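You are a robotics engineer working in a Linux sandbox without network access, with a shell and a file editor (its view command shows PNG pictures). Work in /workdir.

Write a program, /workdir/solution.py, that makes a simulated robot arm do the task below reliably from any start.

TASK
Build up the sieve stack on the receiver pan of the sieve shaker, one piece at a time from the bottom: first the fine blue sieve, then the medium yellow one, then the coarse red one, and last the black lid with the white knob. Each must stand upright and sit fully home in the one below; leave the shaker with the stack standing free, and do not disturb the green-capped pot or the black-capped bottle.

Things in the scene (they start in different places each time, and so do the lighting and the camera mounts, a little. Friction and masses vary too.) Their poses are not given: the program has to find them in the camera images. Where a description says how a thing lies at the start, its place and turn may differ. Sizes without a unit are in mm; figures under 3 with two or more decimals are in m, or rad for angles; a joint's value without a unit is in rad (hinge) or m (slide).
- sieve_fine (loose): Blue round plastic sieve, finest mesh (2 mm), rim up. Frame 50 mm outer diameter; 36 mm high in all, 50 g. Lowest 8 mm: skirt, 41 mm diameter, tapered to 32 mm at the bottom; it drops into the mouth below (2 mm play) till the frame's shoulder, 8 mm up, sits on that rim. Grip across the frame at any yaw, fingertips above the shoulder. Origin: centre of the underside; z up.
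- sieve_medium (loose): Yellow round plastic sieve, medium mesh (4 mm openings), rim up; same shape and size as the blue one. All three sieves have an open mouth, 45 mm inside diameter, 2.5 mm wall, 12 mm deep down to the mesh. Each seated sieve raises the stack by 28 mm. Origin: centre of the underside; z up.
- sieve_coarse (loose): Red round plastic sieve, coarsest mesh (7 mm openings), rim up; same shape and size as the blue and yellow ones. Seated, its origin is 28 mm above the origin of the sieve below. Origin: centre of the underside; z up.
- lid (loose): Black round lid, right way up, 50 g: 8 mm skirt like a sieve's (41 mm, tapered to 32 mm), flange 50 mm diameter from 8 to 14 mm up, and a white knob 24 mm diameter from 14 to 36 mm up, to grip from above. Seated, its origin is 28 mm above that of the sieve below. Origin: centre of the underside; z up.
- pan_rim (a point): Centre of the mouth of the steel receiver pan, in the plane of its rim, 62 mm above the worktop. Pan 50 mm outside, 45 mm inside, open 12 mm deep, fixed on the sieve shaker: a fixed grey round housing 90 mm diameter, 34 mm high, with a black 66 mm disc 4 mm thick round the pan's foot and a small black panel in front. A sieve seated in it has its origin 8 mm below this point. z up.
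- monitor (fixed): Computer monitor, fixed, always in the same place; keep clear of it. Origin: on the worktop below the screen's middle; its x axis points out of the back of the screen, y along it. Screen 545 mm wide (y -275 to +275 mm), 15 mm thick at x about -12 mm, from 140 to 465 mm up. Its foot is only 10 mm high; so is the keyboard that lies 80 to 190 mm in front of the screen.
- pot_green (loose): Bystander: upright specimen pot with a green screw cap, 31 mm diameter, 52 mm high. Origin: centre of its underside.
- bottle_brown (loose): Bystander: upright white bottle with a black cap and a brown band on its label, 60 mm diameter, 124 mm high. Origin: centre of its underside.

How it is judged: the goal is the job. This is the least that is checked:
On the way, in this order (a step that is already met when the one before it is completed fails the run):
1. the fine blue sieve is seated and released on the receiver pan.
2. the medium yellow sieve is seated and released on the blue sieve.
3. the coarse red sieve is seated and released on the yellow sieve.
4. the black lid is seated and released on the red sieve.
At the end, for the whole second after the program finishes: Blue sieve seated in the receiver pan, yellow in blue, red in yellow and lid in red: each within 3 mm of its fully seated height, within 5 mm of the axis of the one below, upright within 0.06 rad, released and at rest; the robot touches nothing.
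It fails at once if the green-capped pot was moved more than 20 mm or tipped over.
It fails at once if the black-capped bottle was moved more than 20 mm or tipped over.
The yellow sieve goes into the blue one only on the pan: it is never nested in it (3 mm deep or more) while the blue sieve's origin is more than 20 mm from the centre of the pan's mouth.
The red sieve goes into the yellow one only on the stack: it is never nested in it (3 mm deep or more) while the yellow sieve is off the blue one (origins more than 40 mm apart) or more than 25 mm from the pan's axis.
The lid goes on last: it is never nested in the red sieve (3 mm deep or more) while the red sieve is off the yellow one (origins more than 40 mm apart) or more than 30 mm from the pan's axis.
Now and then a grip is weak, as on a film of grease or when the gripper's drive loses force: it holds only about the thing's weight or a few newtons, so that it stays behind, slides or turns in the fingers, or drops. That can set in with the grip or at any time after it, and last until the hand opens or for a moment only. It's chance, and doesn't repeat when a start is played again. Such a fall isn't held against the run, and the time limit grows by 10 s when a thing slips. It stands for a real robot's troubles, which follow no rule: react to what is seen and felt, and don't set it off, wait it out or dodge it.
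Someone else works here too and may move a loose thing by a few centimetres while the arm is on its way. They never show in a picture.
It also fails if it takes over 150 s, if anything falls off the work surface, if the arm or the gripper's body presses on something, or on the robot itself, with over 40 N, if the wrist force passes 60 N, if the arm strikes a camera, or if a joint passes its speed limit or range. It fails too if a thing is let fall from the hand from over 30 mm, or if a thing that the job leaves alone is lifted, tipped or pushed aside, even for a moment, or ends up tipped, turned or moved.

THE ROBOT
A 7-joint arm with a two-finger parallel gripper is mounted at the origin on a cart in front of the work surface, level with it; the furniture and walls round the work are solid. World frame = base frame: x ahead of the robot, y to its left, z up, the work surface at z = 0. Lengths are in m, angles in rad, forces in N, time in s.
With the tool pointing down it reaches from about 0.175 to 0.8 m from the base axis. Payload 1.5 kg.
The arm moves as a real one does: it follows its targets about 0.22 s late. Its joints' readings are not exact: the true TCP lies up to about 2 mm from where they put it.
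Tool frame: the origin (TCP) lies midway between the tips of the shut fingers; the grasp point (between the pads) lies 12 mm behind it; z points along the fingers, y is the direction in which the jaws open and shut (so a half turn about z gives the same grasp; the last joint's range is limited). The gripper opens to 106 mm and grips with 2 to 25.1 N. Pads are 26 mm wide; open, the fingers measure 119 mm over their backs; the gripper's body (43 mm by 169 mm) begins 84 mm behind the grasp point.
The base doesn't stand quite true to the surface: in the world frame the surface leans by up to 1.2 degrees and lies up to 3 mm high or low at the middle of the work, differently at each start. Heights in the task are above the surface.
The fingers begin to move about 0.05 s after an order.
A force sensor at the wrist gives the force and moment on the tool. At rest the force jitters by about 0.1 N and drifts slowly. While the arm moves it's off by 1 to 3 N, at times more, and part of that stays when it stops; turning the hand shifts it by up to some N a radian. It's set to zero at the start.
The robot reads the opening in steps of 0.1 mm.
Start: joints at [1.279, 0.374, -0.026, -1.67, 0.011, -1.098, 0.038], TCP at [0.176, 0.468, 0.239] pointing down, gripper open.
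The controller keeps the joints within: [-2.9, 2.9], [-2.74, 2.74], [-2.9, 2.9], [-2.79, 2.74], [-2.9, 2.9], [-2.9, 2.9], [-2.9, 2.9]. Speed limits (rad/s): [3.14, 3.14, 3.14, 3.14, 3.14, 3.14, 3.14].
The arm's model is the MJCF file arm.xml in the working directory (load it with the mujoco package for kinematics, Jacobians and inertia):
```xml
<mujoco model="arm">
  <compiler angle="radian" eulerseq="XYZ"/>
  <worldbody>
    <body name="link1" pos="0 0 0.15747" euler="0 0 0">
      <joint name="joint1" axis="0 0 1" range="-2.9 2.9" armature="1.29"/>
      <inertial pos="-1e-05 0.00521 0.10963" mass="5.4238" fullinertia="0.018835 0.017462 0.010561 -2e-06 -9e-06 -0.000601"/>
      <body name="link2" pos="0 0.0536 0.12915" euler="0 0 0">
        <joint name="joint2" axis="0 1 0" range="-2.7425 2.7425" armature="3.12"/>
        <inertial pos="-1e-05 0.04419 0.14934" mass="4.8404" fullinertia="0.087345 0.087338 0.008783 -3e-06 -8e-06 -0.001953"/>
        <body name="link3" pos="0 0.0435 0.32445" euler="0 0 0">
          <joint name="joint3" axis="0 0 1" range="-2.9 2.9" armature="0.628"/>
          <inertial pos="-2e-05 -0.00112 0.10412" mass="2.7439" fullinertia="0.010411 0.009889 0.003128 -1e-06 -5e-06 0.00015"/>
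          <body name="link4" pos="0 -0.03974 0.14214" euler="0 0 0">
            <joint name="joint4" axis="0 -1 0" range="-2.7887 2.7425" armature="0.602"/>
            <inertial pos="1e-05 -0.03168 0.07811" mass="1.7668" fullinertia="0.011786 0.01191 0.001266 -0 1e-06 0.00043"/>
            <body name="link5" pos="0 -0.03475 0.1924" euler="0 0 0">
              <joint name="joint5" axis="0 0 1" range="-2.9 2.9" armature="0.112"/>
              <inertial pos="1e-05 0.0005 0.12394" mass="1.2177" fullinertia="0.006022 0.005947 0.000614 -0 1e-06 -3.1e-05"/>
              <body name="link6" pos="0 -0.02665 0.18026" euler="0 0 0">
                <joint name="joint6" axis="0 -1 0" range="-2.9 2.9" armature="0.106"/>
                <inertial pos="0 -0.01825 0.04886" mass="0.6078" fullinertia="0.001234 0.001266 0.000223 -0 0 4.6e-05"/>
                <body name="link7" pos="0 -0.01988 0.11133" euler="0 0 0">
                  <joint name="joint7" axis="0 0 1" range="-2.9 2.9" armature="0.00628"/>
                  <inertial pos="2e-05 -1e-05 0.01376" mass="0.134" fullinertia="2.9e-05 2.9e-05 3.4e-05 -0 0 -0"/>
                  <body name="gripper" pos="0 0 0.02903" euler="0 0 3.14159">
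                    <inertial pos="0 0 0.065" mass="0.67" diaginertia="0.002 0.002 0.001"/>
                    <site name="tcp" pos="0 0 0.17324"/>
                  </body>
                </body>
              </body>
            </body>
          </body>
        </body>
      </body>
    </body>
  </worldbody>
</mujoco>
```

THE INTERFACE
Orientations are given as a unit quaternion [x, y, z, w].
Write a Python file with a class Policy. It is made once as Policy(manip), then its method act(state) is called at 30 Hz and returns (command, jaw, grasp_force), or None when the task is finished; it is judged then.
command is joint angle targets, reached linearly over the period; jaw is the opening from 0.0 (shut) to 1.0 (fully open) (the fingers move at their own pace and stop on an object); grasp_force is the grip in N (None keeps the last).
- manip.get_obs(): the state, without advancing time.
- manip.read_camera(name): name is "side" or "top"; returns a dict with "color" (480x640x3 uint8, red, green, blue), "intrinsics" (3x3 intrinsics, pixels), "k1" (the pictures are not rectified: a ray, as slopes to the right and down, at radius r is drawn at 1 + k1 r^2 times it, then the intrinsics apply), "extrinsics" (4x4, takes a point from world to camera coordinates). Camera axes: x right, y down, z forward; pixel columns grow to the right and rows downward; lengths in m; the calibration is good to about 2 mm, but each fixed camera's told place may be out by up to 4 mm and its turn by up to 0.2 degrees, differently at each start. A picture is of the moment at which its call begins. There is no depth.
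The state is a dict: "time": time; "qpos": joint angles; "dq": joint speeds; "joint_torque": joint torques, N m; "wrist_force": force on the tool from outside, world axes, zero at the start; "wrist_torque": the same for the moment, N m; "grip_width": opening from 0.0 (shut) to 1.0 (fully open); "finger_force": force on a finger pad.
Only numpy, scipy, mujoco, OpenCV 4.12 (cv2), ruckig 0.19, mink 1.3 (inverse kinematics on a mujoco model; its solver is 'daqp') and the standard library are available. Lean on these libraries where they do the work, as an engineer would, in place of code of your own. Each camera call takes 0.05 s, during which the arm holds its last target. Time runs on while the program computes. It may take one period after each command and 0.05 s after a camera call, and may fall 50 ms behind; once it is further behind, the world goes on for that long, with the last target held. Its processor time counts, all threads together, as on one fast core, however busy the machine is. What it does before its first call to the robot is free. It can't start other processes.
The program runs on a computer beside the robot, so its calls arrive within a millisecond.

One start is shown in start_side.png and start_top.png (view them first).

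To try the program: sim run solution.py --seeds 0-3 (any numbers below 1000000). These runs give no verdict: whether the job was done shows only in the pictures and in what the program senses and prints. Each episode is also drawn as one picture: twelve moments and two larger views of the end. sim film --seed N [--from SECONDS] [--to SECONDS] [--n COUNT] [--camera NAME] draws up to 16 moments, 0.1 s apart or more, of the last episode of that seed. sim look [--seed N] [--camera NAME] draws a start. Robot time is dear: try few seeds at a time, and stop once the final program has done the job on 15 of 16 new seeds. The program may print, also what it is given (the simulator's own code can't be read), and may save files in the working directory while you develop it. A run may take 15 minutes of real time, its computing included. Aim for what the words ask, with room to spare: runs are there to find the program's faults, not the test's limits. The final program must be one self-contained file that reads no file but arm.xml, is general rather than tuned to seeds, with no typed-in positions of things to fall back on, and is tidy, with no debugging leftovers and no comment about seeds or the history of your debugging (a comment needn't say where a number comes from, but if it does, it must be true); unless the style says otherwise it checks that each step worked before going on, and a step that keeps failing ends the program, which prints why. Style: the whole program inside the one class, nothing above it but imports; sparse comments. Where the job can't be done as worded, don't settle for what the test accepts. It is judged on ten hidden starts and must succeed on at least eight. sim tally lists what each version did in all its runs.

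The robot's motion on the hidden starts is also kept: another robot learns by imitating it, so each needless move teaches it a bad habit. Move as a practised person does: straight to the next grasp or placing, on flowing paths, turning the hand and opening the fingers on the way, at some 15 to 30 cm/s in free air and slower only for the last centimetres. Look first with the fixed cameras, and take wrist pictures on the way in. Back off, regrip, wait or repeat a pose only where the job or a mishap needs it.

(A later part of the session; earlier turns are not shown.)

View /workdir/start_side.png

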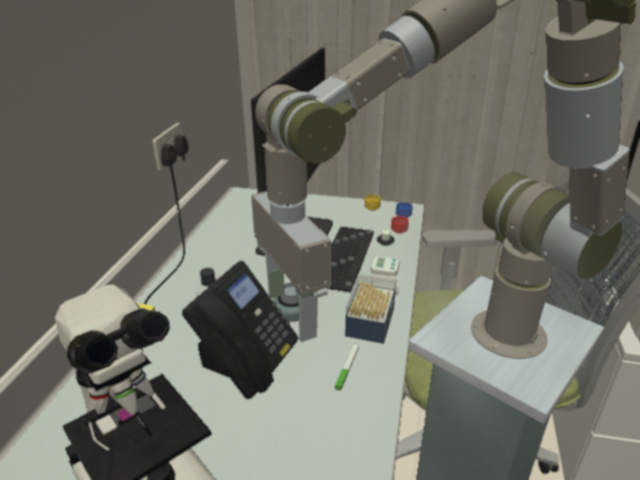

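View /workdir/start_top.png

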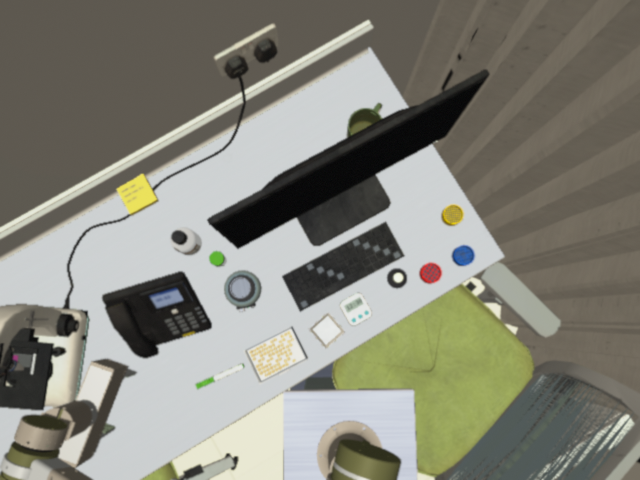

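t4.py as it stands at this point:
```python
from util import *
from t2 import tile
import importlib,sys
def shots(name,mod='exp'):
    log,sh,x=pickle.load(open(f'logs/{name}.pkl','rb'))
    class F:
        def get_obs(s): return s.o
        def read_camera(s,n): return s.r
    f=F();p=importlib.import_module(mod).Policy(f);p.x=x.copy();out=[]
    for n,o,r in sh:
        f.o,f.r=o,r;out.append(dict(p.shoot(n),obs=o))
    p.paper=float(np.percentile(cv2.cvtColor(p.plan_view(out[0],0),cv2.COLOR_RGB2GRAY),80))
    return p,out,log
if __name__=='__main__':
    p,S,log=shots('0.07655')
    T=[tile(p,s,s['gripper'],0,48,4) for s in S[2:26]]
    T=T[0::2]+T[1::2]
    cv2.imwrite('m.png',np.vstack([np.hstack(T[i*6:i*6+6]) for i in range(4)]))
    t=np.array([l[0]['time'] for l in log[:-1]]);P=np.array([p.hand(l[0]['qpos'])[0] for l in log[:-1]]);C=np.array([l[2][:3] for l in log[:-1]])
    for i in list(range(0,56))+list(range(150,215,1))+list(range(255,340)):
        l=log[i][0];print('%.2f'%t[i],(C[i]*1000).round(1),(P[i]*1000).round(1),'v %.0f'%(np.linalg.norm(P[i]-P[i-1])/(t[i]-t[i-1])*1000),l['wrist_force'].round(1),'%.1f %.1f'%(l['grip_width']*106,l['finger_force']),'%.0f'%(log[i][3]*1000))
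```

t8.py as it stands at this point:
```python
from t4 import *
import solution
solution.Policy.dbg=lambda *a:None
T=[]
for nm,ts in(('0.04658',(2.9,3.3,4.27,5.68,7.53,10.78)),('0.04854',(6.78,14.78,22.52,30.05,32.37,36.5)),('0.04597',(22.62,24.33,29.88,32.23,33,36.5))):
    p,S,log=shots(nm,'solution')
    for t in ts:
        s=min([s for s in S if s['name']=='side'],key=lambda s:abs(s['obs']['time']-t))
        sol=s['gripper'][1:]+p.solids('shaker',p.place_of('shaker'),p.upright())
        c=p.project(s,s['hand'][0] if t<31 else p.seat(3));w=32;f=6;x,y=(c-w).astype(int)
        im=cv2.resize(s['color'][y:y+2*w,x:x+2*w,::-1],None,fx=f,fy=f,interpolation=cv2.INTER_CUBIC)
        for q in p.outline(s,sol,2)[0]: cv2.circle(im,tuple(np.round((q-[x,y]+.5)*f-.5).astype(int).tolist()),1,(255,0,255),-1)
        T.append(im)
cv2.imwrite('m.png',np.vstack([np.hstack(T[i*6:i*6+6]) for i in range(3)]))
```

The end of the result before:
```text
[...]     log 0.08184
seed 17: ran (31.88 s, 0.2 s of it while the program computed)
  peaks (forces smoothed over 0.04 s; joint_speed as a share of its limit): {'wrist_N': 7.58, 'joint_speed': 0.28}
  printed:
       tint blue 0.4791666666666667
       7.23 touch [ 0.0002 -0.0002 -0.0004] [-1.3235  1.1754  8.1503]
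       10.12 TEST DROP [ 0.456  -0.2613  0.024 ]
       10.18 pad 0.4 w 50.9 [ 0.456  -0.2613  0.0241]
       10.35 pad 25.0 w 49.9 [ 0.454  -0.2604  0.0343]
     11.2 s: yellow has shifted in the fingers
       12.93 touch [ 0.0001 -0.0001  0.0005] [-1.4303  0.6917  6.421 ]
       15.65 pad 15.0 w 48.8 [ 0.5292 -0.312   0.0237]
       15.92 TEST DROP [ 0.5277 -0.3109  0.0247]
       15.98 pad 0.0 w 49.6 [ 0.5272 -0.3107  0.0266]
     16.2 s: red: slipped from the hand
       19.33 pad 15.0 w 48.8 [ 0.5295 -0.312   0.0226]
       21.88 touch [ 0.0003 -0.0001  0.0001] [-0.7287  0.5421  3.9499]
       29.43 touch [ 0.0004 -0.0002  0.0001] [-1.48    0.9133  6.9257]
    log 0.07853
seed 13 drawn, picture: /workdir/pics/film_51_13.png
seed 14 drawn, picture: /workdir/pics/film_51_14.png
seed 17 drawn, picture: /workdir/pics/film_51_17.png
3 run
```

```bash
cd /workdir; sed -i 's/p.paper=/p.paper=p.white=/' t4.py; cat > t8.py <<'E'
from t4 import *
T=[]
for nm,t0 in(('0.08286',29),('0.08184',24)):
    p,S,log=shots(nm,'solution')
    ss=[s for s in S if s['name']=='side' and s['obs']['time']>t0 and (np.linalg.norm(s['hand'][0][:2]-p.seat(0)[:2])<.03 or s['hand'][0][2]>.25)]
    ss=(ss+[ss[-1]]*10)[:10]
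    for s in ss:
        c=p.project(s,p.seat(2));w=40;f=5;x,y=(c-w).astype(int)
        im=cv2.resize(s['color'][y:y+2*w,x:x+2*w,::-1],None,fx=f,fy=f,interpolation=cv2.INTER_CUBIC)
        cv2.putText(im,'%.1f'%s['obs']['time'],(5,20),0,.7,(0,255,255),2);T.append(im)
cv2.imwrite('m.png',np.vstack([np.hstack(T[i*5:i*5+5]) for i in range(4)]))
p,S,log=shots('0.08286','solution')
for l in log:
    if 45.6<l[0]['time']<47.3: print('%.2f'%l[0]['time'],(l[2][:3]*1000).round(1),(p.hand(l[0]['qpos'])[0]*1000).round(1),l[0]['wrist_force'].round(1),round(l[0]['finger_force'],1),round(l[0]['grip_width']*106,1))
E
python t8.py
```

View /workdir/m.png

```text
45.63 [358.9 226.1 203. ] [373.3 194.2 208. ] [3.2 0.8 0.6] 15.0 23.5
45.67 [358.8 226.4 200.7] [370.5 200.5 208.6] [4.1 0.7 1.1] 15.0 23.5
45.70 [358.8 226.4 198.4] [368.1 206.1 208.9] [3.9 0.6 0.3] 15.0 23.5
45.73 [358.8 226.4 196.2] [366.  210.6 209. ] [3.  0.2 0.7] 15.0 23.5
45.77 [358.8 226.4 194. ] [364.1 214.1 208.6] [ 3.4 -1.4  0.3] 15.0 23.5
45.80 [358.8 226.4 192. ] [362.8 217.  207.7] [ 3.3 -0.4  0.7] 15.0 23.5
45.88 [358.8 226.4 190.2] [362.1 222.4 204. ] [ 3.8 -0.1 -0.2] 15.0 23.5
45.92 [358.8 226.4 188.5] [361.4 223.3 201.9] [3.6 0.1 0.3] 15.0 23.5
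45.95 [358.8 226.4 187.1] [360.6 223.7 199.9] [ 2.7 -0.9  0.4] 15.0 23.5
45.98 [358.8 226.4 185.8] [360.2 224.1 198.1] [ 3.  -1.4 -0.2] 15.0 23.5
46.02 [358.8 226.4 184.7] [360.1 224.6 196.3] [ 2.7 -0.9 -0.3] 15.0 23.5
46.05 [358.8 226.4 183.6] [360.  224.9 194.6] [ 3.8 -0.4 -0.7] 15.0 23.5
46.08 [358.8 226.4 182.6] [359.8 225.2 192.9] [ 3.5 -0.4 -0.6] 15.0 23.5
46.12 [358.8 226.4 181.6] [359.6 225.3 191.2] [ 3.6 -0.9 -0.9] 15.0 23.5
46.15 [358.8 226.4 180.7] [359.4 225.5 189.6] [ 3.7 -0.5 -0.7] 15.0 23.5
46.18 [358.8 226.4 179.7] [359.3 225.6 188.2] [ 3.8 -0.7 -0.1] 15.0 23.5
46.22 [358.8 226.4 178.9] [359.3 225.7 186.9] [ 3.1 -0.7 -0.6] 15.0 23.5
46.25 [358.8 226.4 178.1] [359.2 225.8 185.6] [ 3.6 -0.5 -0.1] 15.0 23.5
46.28 [358.8 226.4 177.4] [359.2 225.9 184.5] [ 3.2 -0.7 -0. ] 15.0 23.5
46.32 [358.8 226.4 176.8] [359.1 226.  183.4] [ 2.5 -0.7 -0.5] 15.0 23.5
46.35 [358.8 226.4 176.3] [359.1 226.  182.3] [ 3.2 -0.4 -0.3] 15.0 23.5
46.38 [358.8 226.4 175.8] [359.  226.1 181.3] [ 3.3  0.1 -0.3] 15.0 23.5
46.42 [358.8 226.4 175.4] [359.  226.1 180.4] [ 3.2 -0.1  0.1] 15.0 23.5
46.45 [358.8 226.4 175. ] [359.  226.1 179.6] [ 3.2 -0.5  0.2] 15.0 23.5
46.48 [358.8 226.4 174.6] [359.  226.1 178.8] [ 3.5 -0.7  0.8] 15.0 23.5
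46.52 [358.8 226.4 174.2] [359.1 226.1 178.2] [ 3.5 -0.7  0.5] 15.0 23.5
46.55 [358.8 226.4 173.8] [359.1 226.1 177.5] [ 3.6 -0.4 -0.2] 15.0 23.5
46.58 [358.8 226.4 173.4] [358.9 226.2 176.9] [ 3.9 -0.  -0.6] 15.0 23.5
46.62 [358.8 226.4 173. ] [358.9 226.2 176.3] [ 3.3 -0.1 -0.3] 15.0 23.5
46.65 [358.8 226.4 172.6] [358.9 226.2 175.9] [ 3.3 -0.2  0.7] 15.0 23.5
46.68 [358.8 226.4 172.2] [358.9 226.2 175.5] [ 3.1 -0.6  1.8] 15.0 23.5
46.72 [358.8 226.4 175.2] [358.8 226.4 175.2] [ 2.5 -0.3  2.4] 15.0 23.5
46.75 [358.8 226.4 175.2] [358.9 226.5 174.9] [ 3.1 -0.8  3.3] 15.0 23.5
46.78 [358.8 226.4 175.2] [359.1 226.6 174.6] [ 3.3 -0.8  4.2] 15.0 23.5
46.82 [358.8 226.4 175.2] [359.1 226.6 174.4] [ 3.1 -0.7  4.2] 15.0 23.5
46.85 [358.8 226.4 175.2] [359.1 226.6 174.4] [ 3.1 -0.7  3.9] 15.0 23.5
46.88 [358.8 226.4 175.2] [359.2 226.7 174.5] [ 3.8 -0.9  0.9] 0.1 24.3
46.92 [358.8 226.4 175.3] [359.  226.5 174.2] [ 3.2 -1.   0.2] 0.1 28.4
46.95 [358.8 226.4 175.7] [358.9 226.4 173.9] [ 3.5 -0.5 -0.3] 0.0 34.1
46.98 [358.8 226.4 176.5] [358.8 226.4 174.1] [ 3.4 -0.6  0.1] 0.0 40.6
47.02 [358.8 226.4 177.8] [358.8 226.4 174.3] [ 3.7 -0.6  0.7] 0.0 47.5
47.05 [358.8 226.4 179.7] [358.7 226.4 174.3] [ 3.6 -0.5  0.1] 0.0 51.7
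47.08 [358.8 226.4 182.4] [358.3 226.1 174.1] [ 3.4 -1.1 -0.3] 0.0 53.9
47.12 [358.8 226.4 185.8] [358.  225.8 174.3] [ 3.  -1.2 -0.4] 0.0 54.9
47.15 [358.8 226.4 189.7] [357.8 225.7 174.8] [ 3.4 -0.8 -0.1] 0.0 55.5
47.18 [358.8 226.4 194. ] [357.5 225.6 175.6] [ 2.8 -0.9 -0.3] 0.0 55.7
47.22 [358.8 226.4 198.5] [357.4 225.5 176.8] [ 2.7 -0.1 -0.3] 0.0 55.9
47.25 [358.8 226.4 203.2] [357.5 225.5 178.7] [ 2.7 -0.4  0. ] 0.0 55.9
47.28 [358.8 226.4 207.8] [357.7 225.6 181.1] [ 3.1 -0.2 -0. ] 0.0 56.0
```

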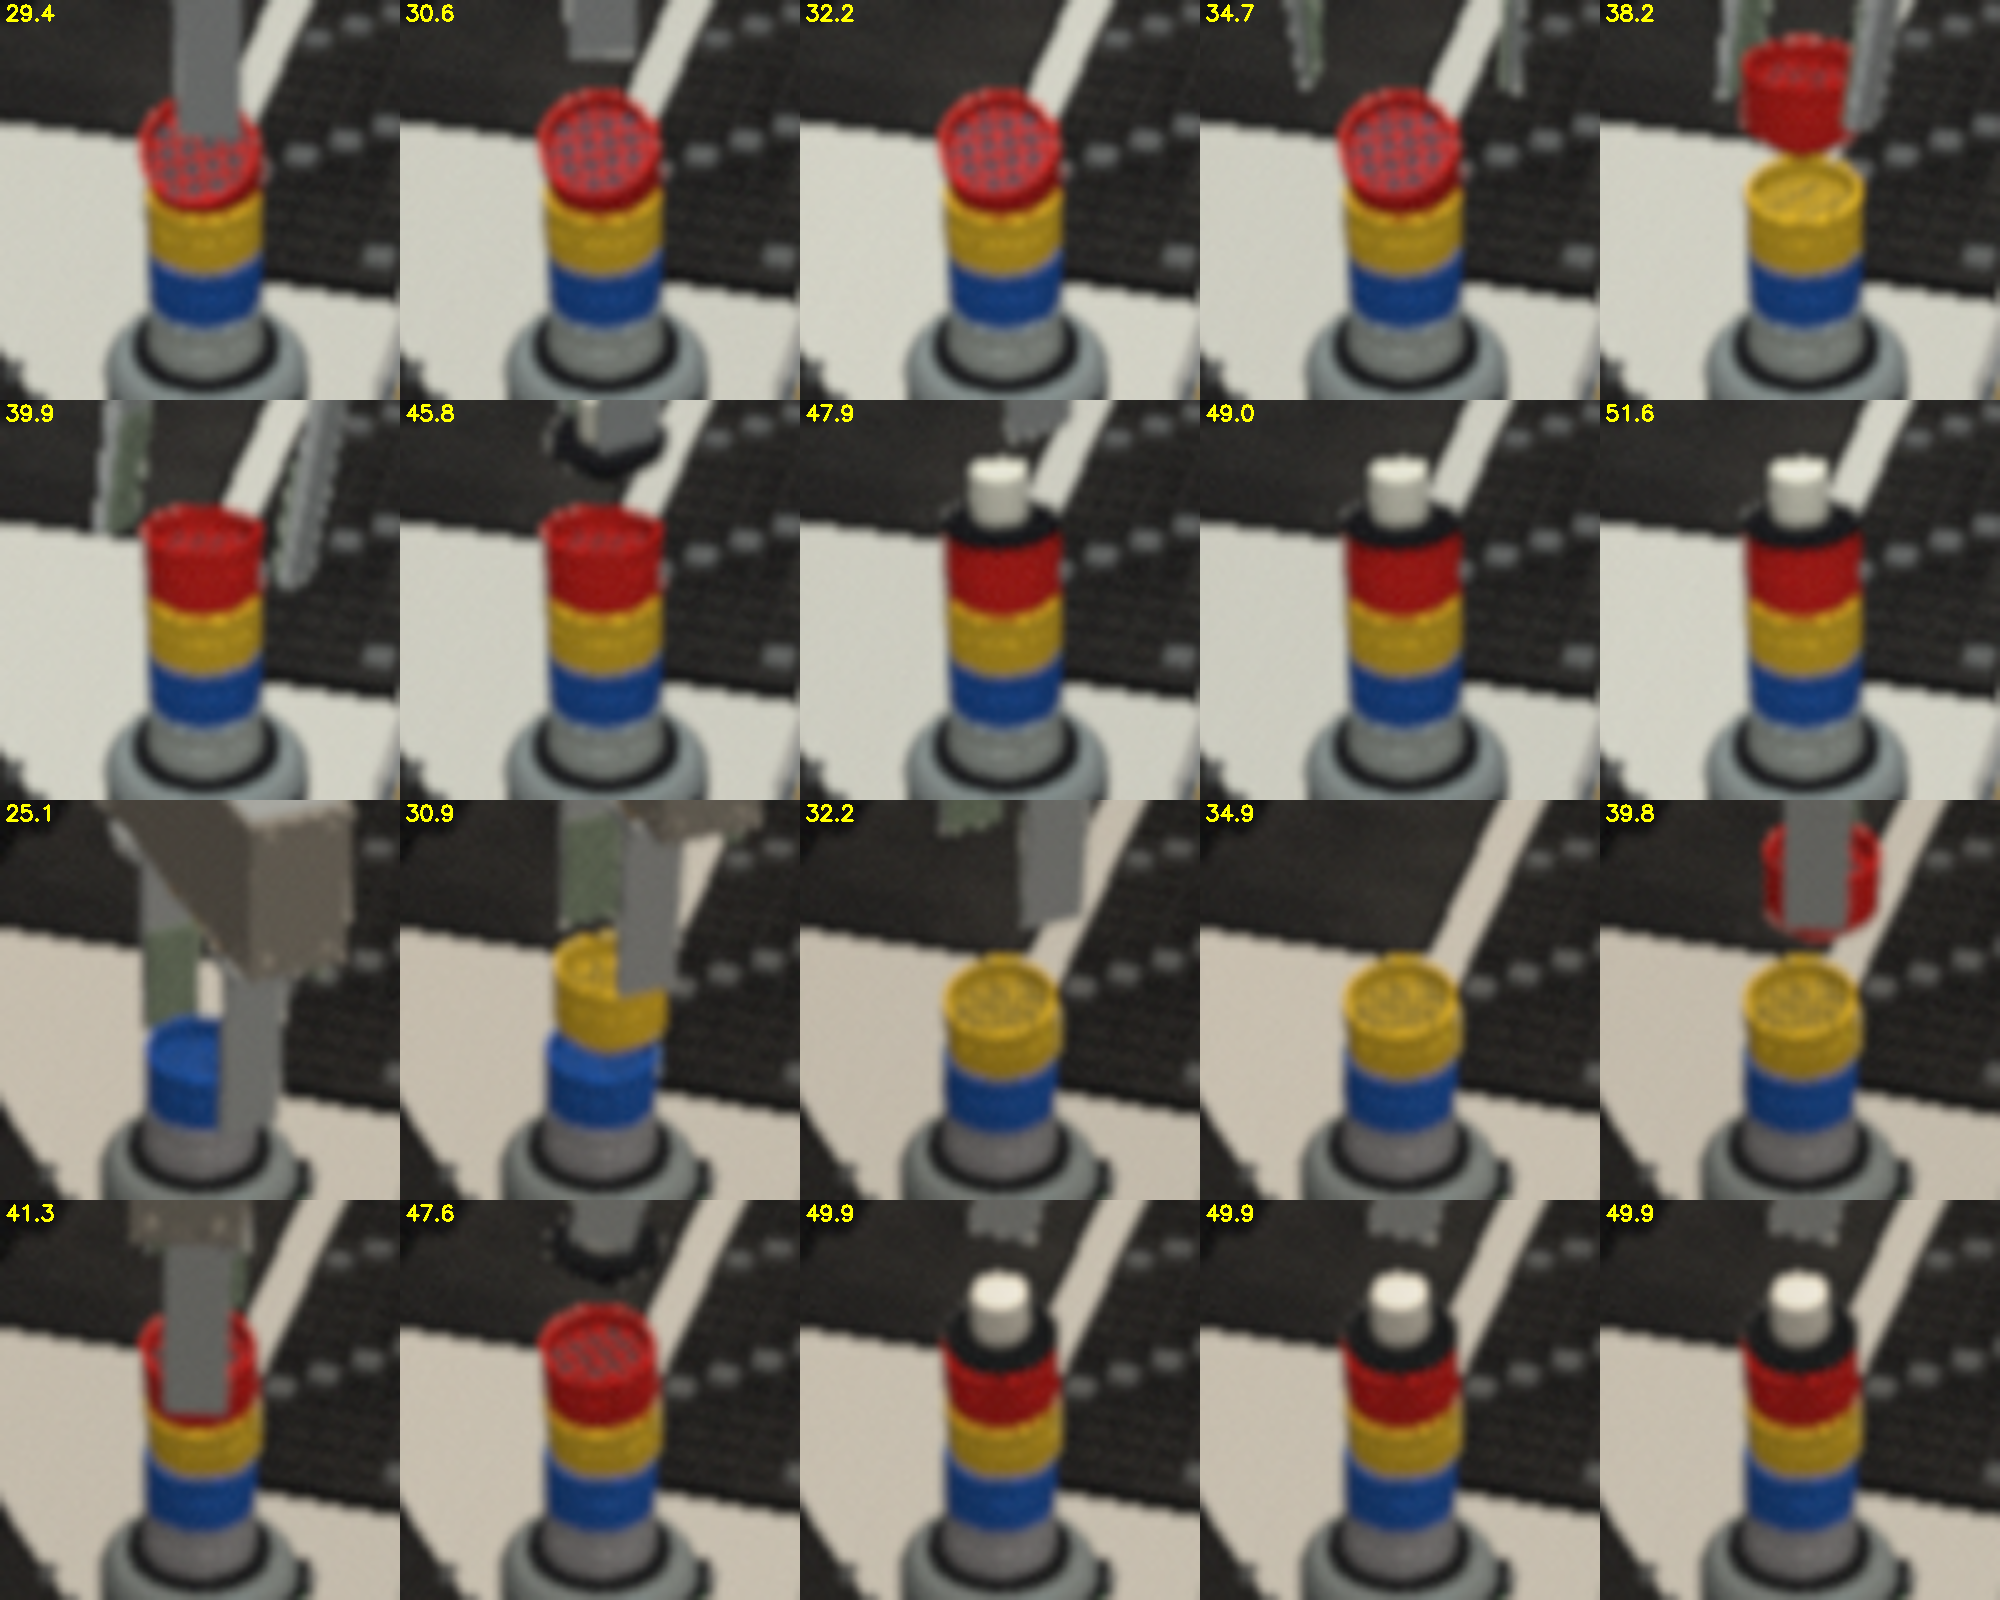

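```bash
cd /workdir; cat > t10.py <<'E'
from t4 import *
import glob,os
def tilt(p,s,level):
    n=p.ORDER[level];p.level=level+1;seat=p.seat(level);v=(s['eye']-seat);v[2]=0;v/=np.linalg.norm(v);u=np.cross([0,0,1],v);o=[]
    for d in (v,u):
        row=[]
        for a in (-.2,-.1,0,.1,.2):
            ax=p.upright()+np.tan(a)*d;ax/=np.linalg.norm(ax)
            f=p.sight(s,n,seat+.02*(p.upright()-ax),ax,4,.008);row.append(f.snug if f else -1)
            if a==0: f0=f
        o.append(np.round(row,2))
    return '%-6s'%n,o,f0 and (f0.shift.round(1),round(float(f0.share),2))
for nm,L in(('0.08286',((39.9,2),(41.5,2),(42.3,2),(43.3,2),(45.8,2),(47.9,3),(49,3),(59.8,3))),('0.08184',((27.5,0),(28,0),(32.2,1),(34.9,1),(36.5,1),(39.8,1),(41.3,2),(43.5,2),(47.6,2),(49.9,3)))):
    p,S,log=shots(nm,'solution');p.astray={}
    for t,l in L:
        s=min([s for s in S if s['name']=='side'],key=lambda s:abs(s['obs']['time']-t));print(nm,'%.1f'%s['obs']['time'],*tilt(p,s,l))
print('normal')
for nm in ('0.07290','0.05863','0.06341','0.04597','0.07428','0.07372','0.07853'):
    p,S,log=shots(nm,'solution')
    if nm=='0.05863': continue
    # release times
    lv=0;prev=None
    rel=[]
    for a,b in zip(log,log[1:]):
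        if a[0]['finger_force']>3 and b[0]['finger_force']<3 and np.linalg.norm(p.hand(b[0]['qpos'])[0][:2]-p.seat(0)[:2])<.01: rel.append(b[0]['time'])
    for l,t in enumerate(rel[:4]):
        for s in [s for s in S if s['name']=='side' and s['obs']['time']>t and (l==3 or s['obs']['time']<rel[l+1]-2)][:3]: print(nm,'%.1f'%s['obs']['time'],*tilt(p,s,l))
E
python t10.py
```

```text
0.08286 39.9 red    [array([0.71, 0.59, 0.42, 0.52, 0.47]), array([0.33, 0.36, 0.42, 0.4 , 0.37])] (array([-0.4,  0.1]), 0.59)
0.08286 41.6 red    [array([0.71, 0.59, 0.42, 0.51, 0.46]), array([0.32, 0.36, 0.42, 0.41, 0.36])] (array([-0.3,  0.2]), 0.62)
0.08286 42.1 red    [array([0.7 , 0.59, 0.43, 0.51, 0.47]), array([0.32, 0.37, 0.43, 0.4 , 0.37])] (array([-0.3,  0.3]), 0.62)
0.08286 43.2 red    [array([0.7 , 0.59, 0.43, 0.51, 0.47]), array([0.32, 0.36, 0.43, 0.41, 0.37])] (array([-0.3,  0.4]), 0.6)
0.08286 45.8 red    [array([0.7 , 0.59, 0.43, 0.51, 0.46]), array([0.32, 0.36, 0.43, 0.4 , 0.37])] (array([-0.3,  0.5]), 0.6)
0.08286 47.9 lid    [array([0.35, 0.25, 0.2 , 0.23, 0.13]), array([0.13, 0.12, 0.2 , 0.23, 0.29])] (array([-2.4, -1.3]), 0.27)
0.08286 49.0 lid    [array([0.36, 0.28, 0.21, 0.23, 0.13]), array([0.32, 0.18, 0.21, 0.25, 0.29])] (array([-2.4, -1.3]), 0.29)
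0.08286 59.8 lid    [array([0.32, 0.37, 0.29, 0.24, 0.3 ]), array([0.17, 0.22, 0.29, 0.36, 0.34])] (array([-1.4, -0.1]), 0.37)
0.08184 27.3 blue   [array([0.53, 0.72, 0.79, 0.58, 0.52]), array([0.49, 0.64, 0.79, 0.67, 0.51])] (array([-0.3,  0.3]), 0.98)
0.08184 28.4 blue   [array([0.54, 0.73, 0.8 , 0.58, 0.52]), array([0.49, 0.64, 0.8 , 0.68, 0.52])] (array([-0.3,  0.3]), 0.98)
0.08184 32.2 yellow [array([0.38, 0.5 , 0.64, 0.65, 0.56]), array([0.54, 0.69, 0.64, 0.5 , 0.42])] (array([-0.3, -0.1]), 0.94)
0.08184 34.9 yellow [array([0.39, 0.5 , 0.64, 0.65, 0.56]), array([0.53, 0.69, 0.64, 0.5 , 0.42])] (array([-0.3, -0.1]), 0.92)
0.08184 36.5 yellow [array([0.39, 0.5 , 0.63, 0.65, 0.56]), array([0.54, 0.69, 0.63, 0.5 , 0.42])] (array([-0.3, -0.1]), 0.92)
0.08184 39.8 yellow [array([0.39, 0.5 , 0.64, 0.65, 0.56]), array([0.53, 0.69, 0.64, 0.5 , 0.42])] (array([-0.3, -0.1]), 0.94)
0.08184 41.3 red    [array([0.63, 0.65, 0.74, 0.79, 0.79]), array([0.49, 0.71, 0.74, 0.57, 0.39])] (array([-1. ,  1.3]), 0.96)
0.08184 43.7 red    [array([0.41, 0.47, 0.59, 0.77, 0.75]), array([0.44, 0.59, 0.59, 0.51, 0.38])] (array([-1. ,  0.9]), 0.81)
0.08184 47.6 red    [array([0.41, 0.46, 0.58, 0.77, 0.75]), array([0.42, 0.58, 0.58, 0.49, 0.37])] (array([-1. ,  0.9]), 0.81)
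0.08184 49.9 lid    [array([0.29, 0.44, 0.38, 0.36, 0.37]), array([0.38, 0.43, 0.38, 0.32, 0.27])] (array([-0.7,  1.8]), 0.6)
normal
0.07290 9.6 blue   [array([0.58, 0.72, 0.9 , 0.7 , 0.62]), array([0.59, 0.73, 0.9 , 0.77, 0.6 ])] (array([-0.4, -0.2]), 1.0)
0.07290 11.8 blue   [array([0.53, 0.73, 0.87, 0.67, 0.58]), array([0.54, 0.73, 0.87, 0.66, 0.48])] (array([-0.3, -0.2]), 1.0)
0.07290 12.9 blue   [array([0.53, 0.73, 0.88, 0.68, 0.59]), array([0.55, 0.74, 0.88, 0.66, 0.48])] (array([-0.3, -0.2]), 1.0)
0.07290 17.2 yellow [array([0.67, 0.73, 0.77, 0.72, 0.69]), array([0.4 , 0.51, 0.77, 0.62, 0.42])] (array([-0.1,  0.1]), 0.95)
0.07290 19.2 yellow [array([0.48, 0.62, 0.81, 0.57, 0.48]), array([0.42, 0.6 , 0.81, 0.69, 0.48])] (array([-0.1,  0.2]), 0.9)
0.07290 20.2 yellow [array([0.47, 0.62, 0.81, 0.57, 0.48]), array([0.42, 0.6 , 0.81, 0.68, 0.47])] (array([-0.1,  0.2]), 0.9)
0.07290 24.3 red    [array([0.5 , 0.61, 0.85, 0.74, 0.61]), array([0.49, 0.64, 0.85, 0.74, 0.6 ])] (array([-0.5,  0.2]), 0.94)
0.07290 26.6 red    [array([0.51, 0.66, 0.76, 0.65, 0.53]), array([0.52, 0.63, 0.76, 0.59, 0.43])] (array([-0.5,  0.2]), 0.97)
0.07290 27.7 red    [array([0.51, 0.66, 0.76, 0.66, 0.54]), array([0.52, 0.63, 0.76, 0.6 , 0.44])] (array([-0.5,  0.2]), 0.97)
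0.07290 32.6 lid    [array([0.44, 0.37, 0.45, 0.31, 0.33]), array([0.33, 0.38, 0.45, 0.32, 0.25])] (array([-0.4,  0.9]), 0.62)
0.06341 7.6 blue   [array([0.59, 0.72, 0.88, 0.82, 0.73]), array([0.59, 0.75, 0.88, 0.9 , 0.67])] (array([-0.1, -0.1]), 1.0)
0.06341 8.7 blue   [array([0.47, 0.68, 0.69, 0.46, 0.38]), array([0.6 , 0.67, 0.69, 0.62, 0.49])] (array([-0.3, -0. ]), 0.98)
0.06341 9.6 blue   [array([0.47, 0.69, 0.69, 0.45, 0.38]), array([0.6 , 0.66, 0.69, 0.61, 0.49])] (array([-0.3, -0. ]), 0.98)
0.06341 12.8 yellow [array([0.74, 0.79, 0.75, 0.73, 0.69]), array([0.59, 0.72, 0.75, 0.67, 0.55])] (array([-0.1,  0. ]), 1.0)
0.06341 15.1 yellow [array([0.43, 0.64, 0.7 , 0.44, 0.38]), array([0.56, 0.67, 0.7 , 0.66, 0.55])] (array([-0.2, -0. ]), 1.0)
0.06341 16.1 yellow [array([0.44, 0.64, 0.71, 0.45, 0.37]), array([0.56, 0.68, 0.71, 0.66, 0.54])] (array([-0.2, -0. ]), 1.0)
0.06341 20.7 red    [array([0.75, 0.67, 0.74, 0.7 , 0.7 ]), array([0.65, 0.77, 0.74, 0.6 , 0.52])] (array([-0. ,  0.4]), 1.0)
0.06341 22.0 red    [array([0.48, 0.66, 0.77, 0.5 , 0.41]), array([0.58, 0.73, 0.77, 0.67, 0.54])] (array([0., 0.]), 1.0)
0.06341 23.0 red    [array([0.47, 0.65, 0.76, 0.49, 0.4 ]), array([0.58, 0.73, 0.76, 0.67, 0.54])] (array([0., 0.]), 1.0)
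0.06341 26.9 lid    [array([0.51, 0.52, 0.49, 0.36, 0.  ]), array([0.39, 0.46, 0.49, 0.38, 0.29])] (array([-0.3,  0.4]), 0.84)
0.04597 9.2 blue   [array([0.83, 0.86, 0.82, 0.83, 0.82]), array([0.52, 0.66, 0.82, 0.64, 0.5 ])] (array([-0.5, -0.2]), 1.0)
0.04597 11.2 blue   [array([0.55, 0.75, 0.83, 0.65, 0.59]), array([0.55, 0.71, 0.83, 0.65, 0.48])] (array([-0.6, -0.1]), 1.0)
0.04597 12.3 blue   [array([0.56, 0.76, 0.82, 0.65, 0.59]), array([0.55, 0.71, 0.82, 0.64, 0.47])] (array([-0.5, -0.1]), 1.0)
0.04597 16.3 yellow [array([0.78, 0.83, 0.83, 0.79, 0.8 ]), array([0.43, 0.64, 0.83, 0.59, 0.42])] (array([-0.2,  0.4]), 0.97)
0.04597 18.8 yellow [array([0.54, 0.7 , 0.78, 0.61, 0.52]), array([0.48, 0.63, 0.78, 0.64, 0.52])] (array([-0.2,  0.1]), 0.98)
0.04597 19.8 yellow [array([0.54, 0.7 , 0.78, 0.6 , 0.52]), array([0.48, 0.65, 0.78, 0.63, 0.52])] (array([-0.2,  0.1]), 0.98)
0.04597 24.3 red    [array([0.67, 0.74, 0.76, 0.72, 0.7 ]), array([0.36, 0.51, 0.76, 0.61, 0.4 ])] (array([-0.5, -0. ]), 0.9)
0.04597 26.4 red    [array([0.5 , 0.6 , 0.8 , 0.61, 0.51]), array([0.41, 0.63, 0.8 , 0.62, 0.41])] (array([-0.5, -0.1]), 0.96)
0.04597 27.5 red    [array([0.5 , 0.6 , 0.81, 0.61, 0.51]), array([0.45, 0.63, 0.81, 0.62, 0.41])] (array([-0.5, -0.1]), 0.94)
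0.04597 32.2 lid    [array([0.33, 0.28, 0.29, 0.21, 0.13]), array([0.2 , 0.21, 0.29, 0.27, 0.28])] (array([-0.9,  0.9]), 0.37)
0.04597 33.4 lid    [array([0.33, 0.29, 0.23, 0.19, 0.26]), array([0.21, 0.2 , 0.23, 0.3 , 0.28])] (array([-1. ,  0.6]), 0.34)
0.04597 35.2 lid    [array([0.32, 0.29, 0.25, 0.22, 0.26]), array([0.24, 0.22, 0.25, 0.3 , 0.29])] (array([-0.9,  0.6]), 0.39)
0.07428 7.7 blue   [array([0.75, 0.82, 0.83, 0.82, 0.76]), array([0.48, 0.65, 0.83, 0.79, 0.56])] (array([-0.2,  0.8]), 1.0)
0.07428 8.9 blue   [array([0.52, 0.75, 0.81, 0.58, 0.55]), array([0.53, 0.7 , 0.81, 0.71, 0.53])] (array([-0.3,  0.8]), 1.0)
0.07428 9.9 blue   [array([0.51, 0.74, 0.79, 0.56, 0.54]), array([0.53, 0.69, 0.79, 0.71, 0.53])] (array([-0.3,  0.8]), 1.0)
0.07428 13.5 yellow [array([0.73, 0.76, 0.73, 0.67, 0.63]), array([0.59, 0.76, 0.73, 0.6 , 0.52])] (array([0. , 0.2]), 1.0)
0.07428 15.7 yellow [array([0.55, 0.71, 0.82, 0.7 , 0.55]), array([0.64, 0.75, 0.82, 0.73, 0.62])] (array([-0.5,  0.4]), 1.0)
0.07428 16.8 yellow [array([-1, -1, -1, -1, -1]), array([-1.  , -1.  , -1.  ,  0.62,  0.48])] None
0.07428 21.2 red    [array([0.75, 0.85, 0.85, 0.86, 0.81]), array([0.54, 0.68, 0.85, 0.78, 0.64])] (array([0.1, 0.8]), 1.0)
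0.07428 22.7 red    [array([0.47, 0.66, 0.88, 0.64, 0.53]), array([0.59, 0.78, 0.88, 0.73, 0.54])] (array([0.1, 0.7]), 1.0)
0.07428 23.7 red    [array([0.49, 0.67, 0.88, 0.63, 0.53]), array([0.58, 0.77, 0.88, 0.74, 0.55])] (array([0.1, 0.7]), 1.0)
0.07428 27.4 lid    [array([0, 0, 0, 0, 0]), array([0, 0, 0, 0, 0])] (array([-0.1,  0.4]), 0.0)
0.07372 9.3 blue   [array([0.73, 0.85, 0.81, 0.73, 0.69]), array([0.6 , 0.78, 0.81, 0.63, 0.53])] (array([-0.4,  0.2]), 1.0)
0.07372 11.2 blue   [array([0.54, 0.75, 0.81, 0.6 , 0.53]), array([0.56, 0.75, 0.81, 0.63, 0.51])] (array([-0.2,  0.2]), 1.0)
0.07372 12.3 blue   [array([0.54, 0.75, 0.81, 0.61, 0.53]), array([0.57, 0.76, 0.81, 0.64, 0.51])] (array([-0.3,  0.2]), 1.0)
0.07372 16.2 yellow [array([0.74, 0.79, 0.8 , 0.77, 0.74]), array([0.39, 0.52, 0.8 , 0.67, 0.52])] (array([-0. ,  0.3]), 0.97)
0.07372 18.6 yellow [array([0.51, 0.73, 0.78, 0.56, 0.49]), array([0.4 , 0.57, 0.78, 0.68, 0.51])] (array([-0. ,  0.3]), 0.99)
0.07372 19.6 yellow [array([0.51, 0.73, 0.78, 0.57, 0.5 ]), array([0.42, 0.57, 0.78, 0.68, 0.51])] (array([-0.1,  0.3]), 0.99)
0.07372 24.1 red    [array([0.71, 0.75, 0.77, 0.78, 0.75]), array([0.45, 0.63, 0.77, 0.57, 0.49])] (array([-0.7,  0.4]), 0.95)
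0.07372 26.5 red    [array([0.5 , 0.59, 0.82, 0.65, 0.54]), array([0.5 , 0.72, 0.82, 0.63, 0.45])] (array([-0.7,  0.4]), 0.97)
0.07372 27.6 red    [array([0.49, 0.6 , 0.81, 0.65, 0.54]), array([0.5 , 0.72, 0.81, 0.63, 0.45])] (array([-0.7,  0.4]), 0.97)
0.07372 32.0 lid    [array([0.48, 0.56, 0.57, 0.46, 0.45]), array([0.  , 0.43, 0.57, 0.56, 0.4 ])] (array([-1.3,  0. ]), 0.79)
0.07853 7.7 blue   [array([0.34, 0.48, 0.8 , 0.62, 0.46]), array([0.56, 0.71, 0.8 , 0.81, 0.65])] (array([0. , 0.1]), 0.96)
0.07853 8.8 blue   [array([0.43, 0.63, 0.73, 0.5 , 0.43]), array([0.47, 0.6 , 0.73, 0.73, 0.55])] (array([-0.2,  0.2]), 1.0)
0.07853 9.9 blue   [array([0.43, 0.63, 0.73, 0.51, 0.43]), array([0.47, 0.6 , 0.73, 0.73, 0.55])] (array([-0.2,  0.2]), 1.0)
0.07853 13.4 yellow [array([0.69, 0.75, 0.82, 0.77, 0.75]), array([0.68, 0.89, 0.82, 0.62, 0.47])] (array([ 0.2, -0.2]), 1.0)
0.07853 14.6 yellow [array([0.53, 0.75, 0.69, 0.48, 0.4 ]), array([0.53, 0.65, 0.69, 0.59, 0.45])] (array([-0.1, -0. ]), 0.98)
0.07853 15.6 yellow [array([0.51, 0.74, 0.69, 0.47, 0.4 ]), array([0.54, 0.66, 0.69, 0.58, 0.44])] (array([-0.1, -0. ]), 0.98)
0.07853 22.4 red    [array([0.76, 0.83, 0.76, 0.83, 0.82]), array([0.52, 0.72, 0.76, 0.71, 0.52])] (array([-0.2,  0.2]), 1.0)
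0.07853 24.0 red    [array([0.5 , 0.76, 0.73, 0.51, 0.42]), array([0.52, 0.69, 0.73, 0.63, 0.46])] (array([-0.3, -0.1]), 1.0)
0.07853 24.6 red    [array([0.49, 0.75, 0.73, 0.51, 0.42]), array([0.52, 0.68, 0.73, 0.62, 0.46])] (array([-0.3, -0.1]), 1.0)
0.07853 30.5 lid    [array([0.4 , 0.59, 0.5 , 0.45, 0.34]), array([0.36, 0.48, 0.5 , 0.44, 0.35])] (array([-0. ,  0.1]), 0.79)
```

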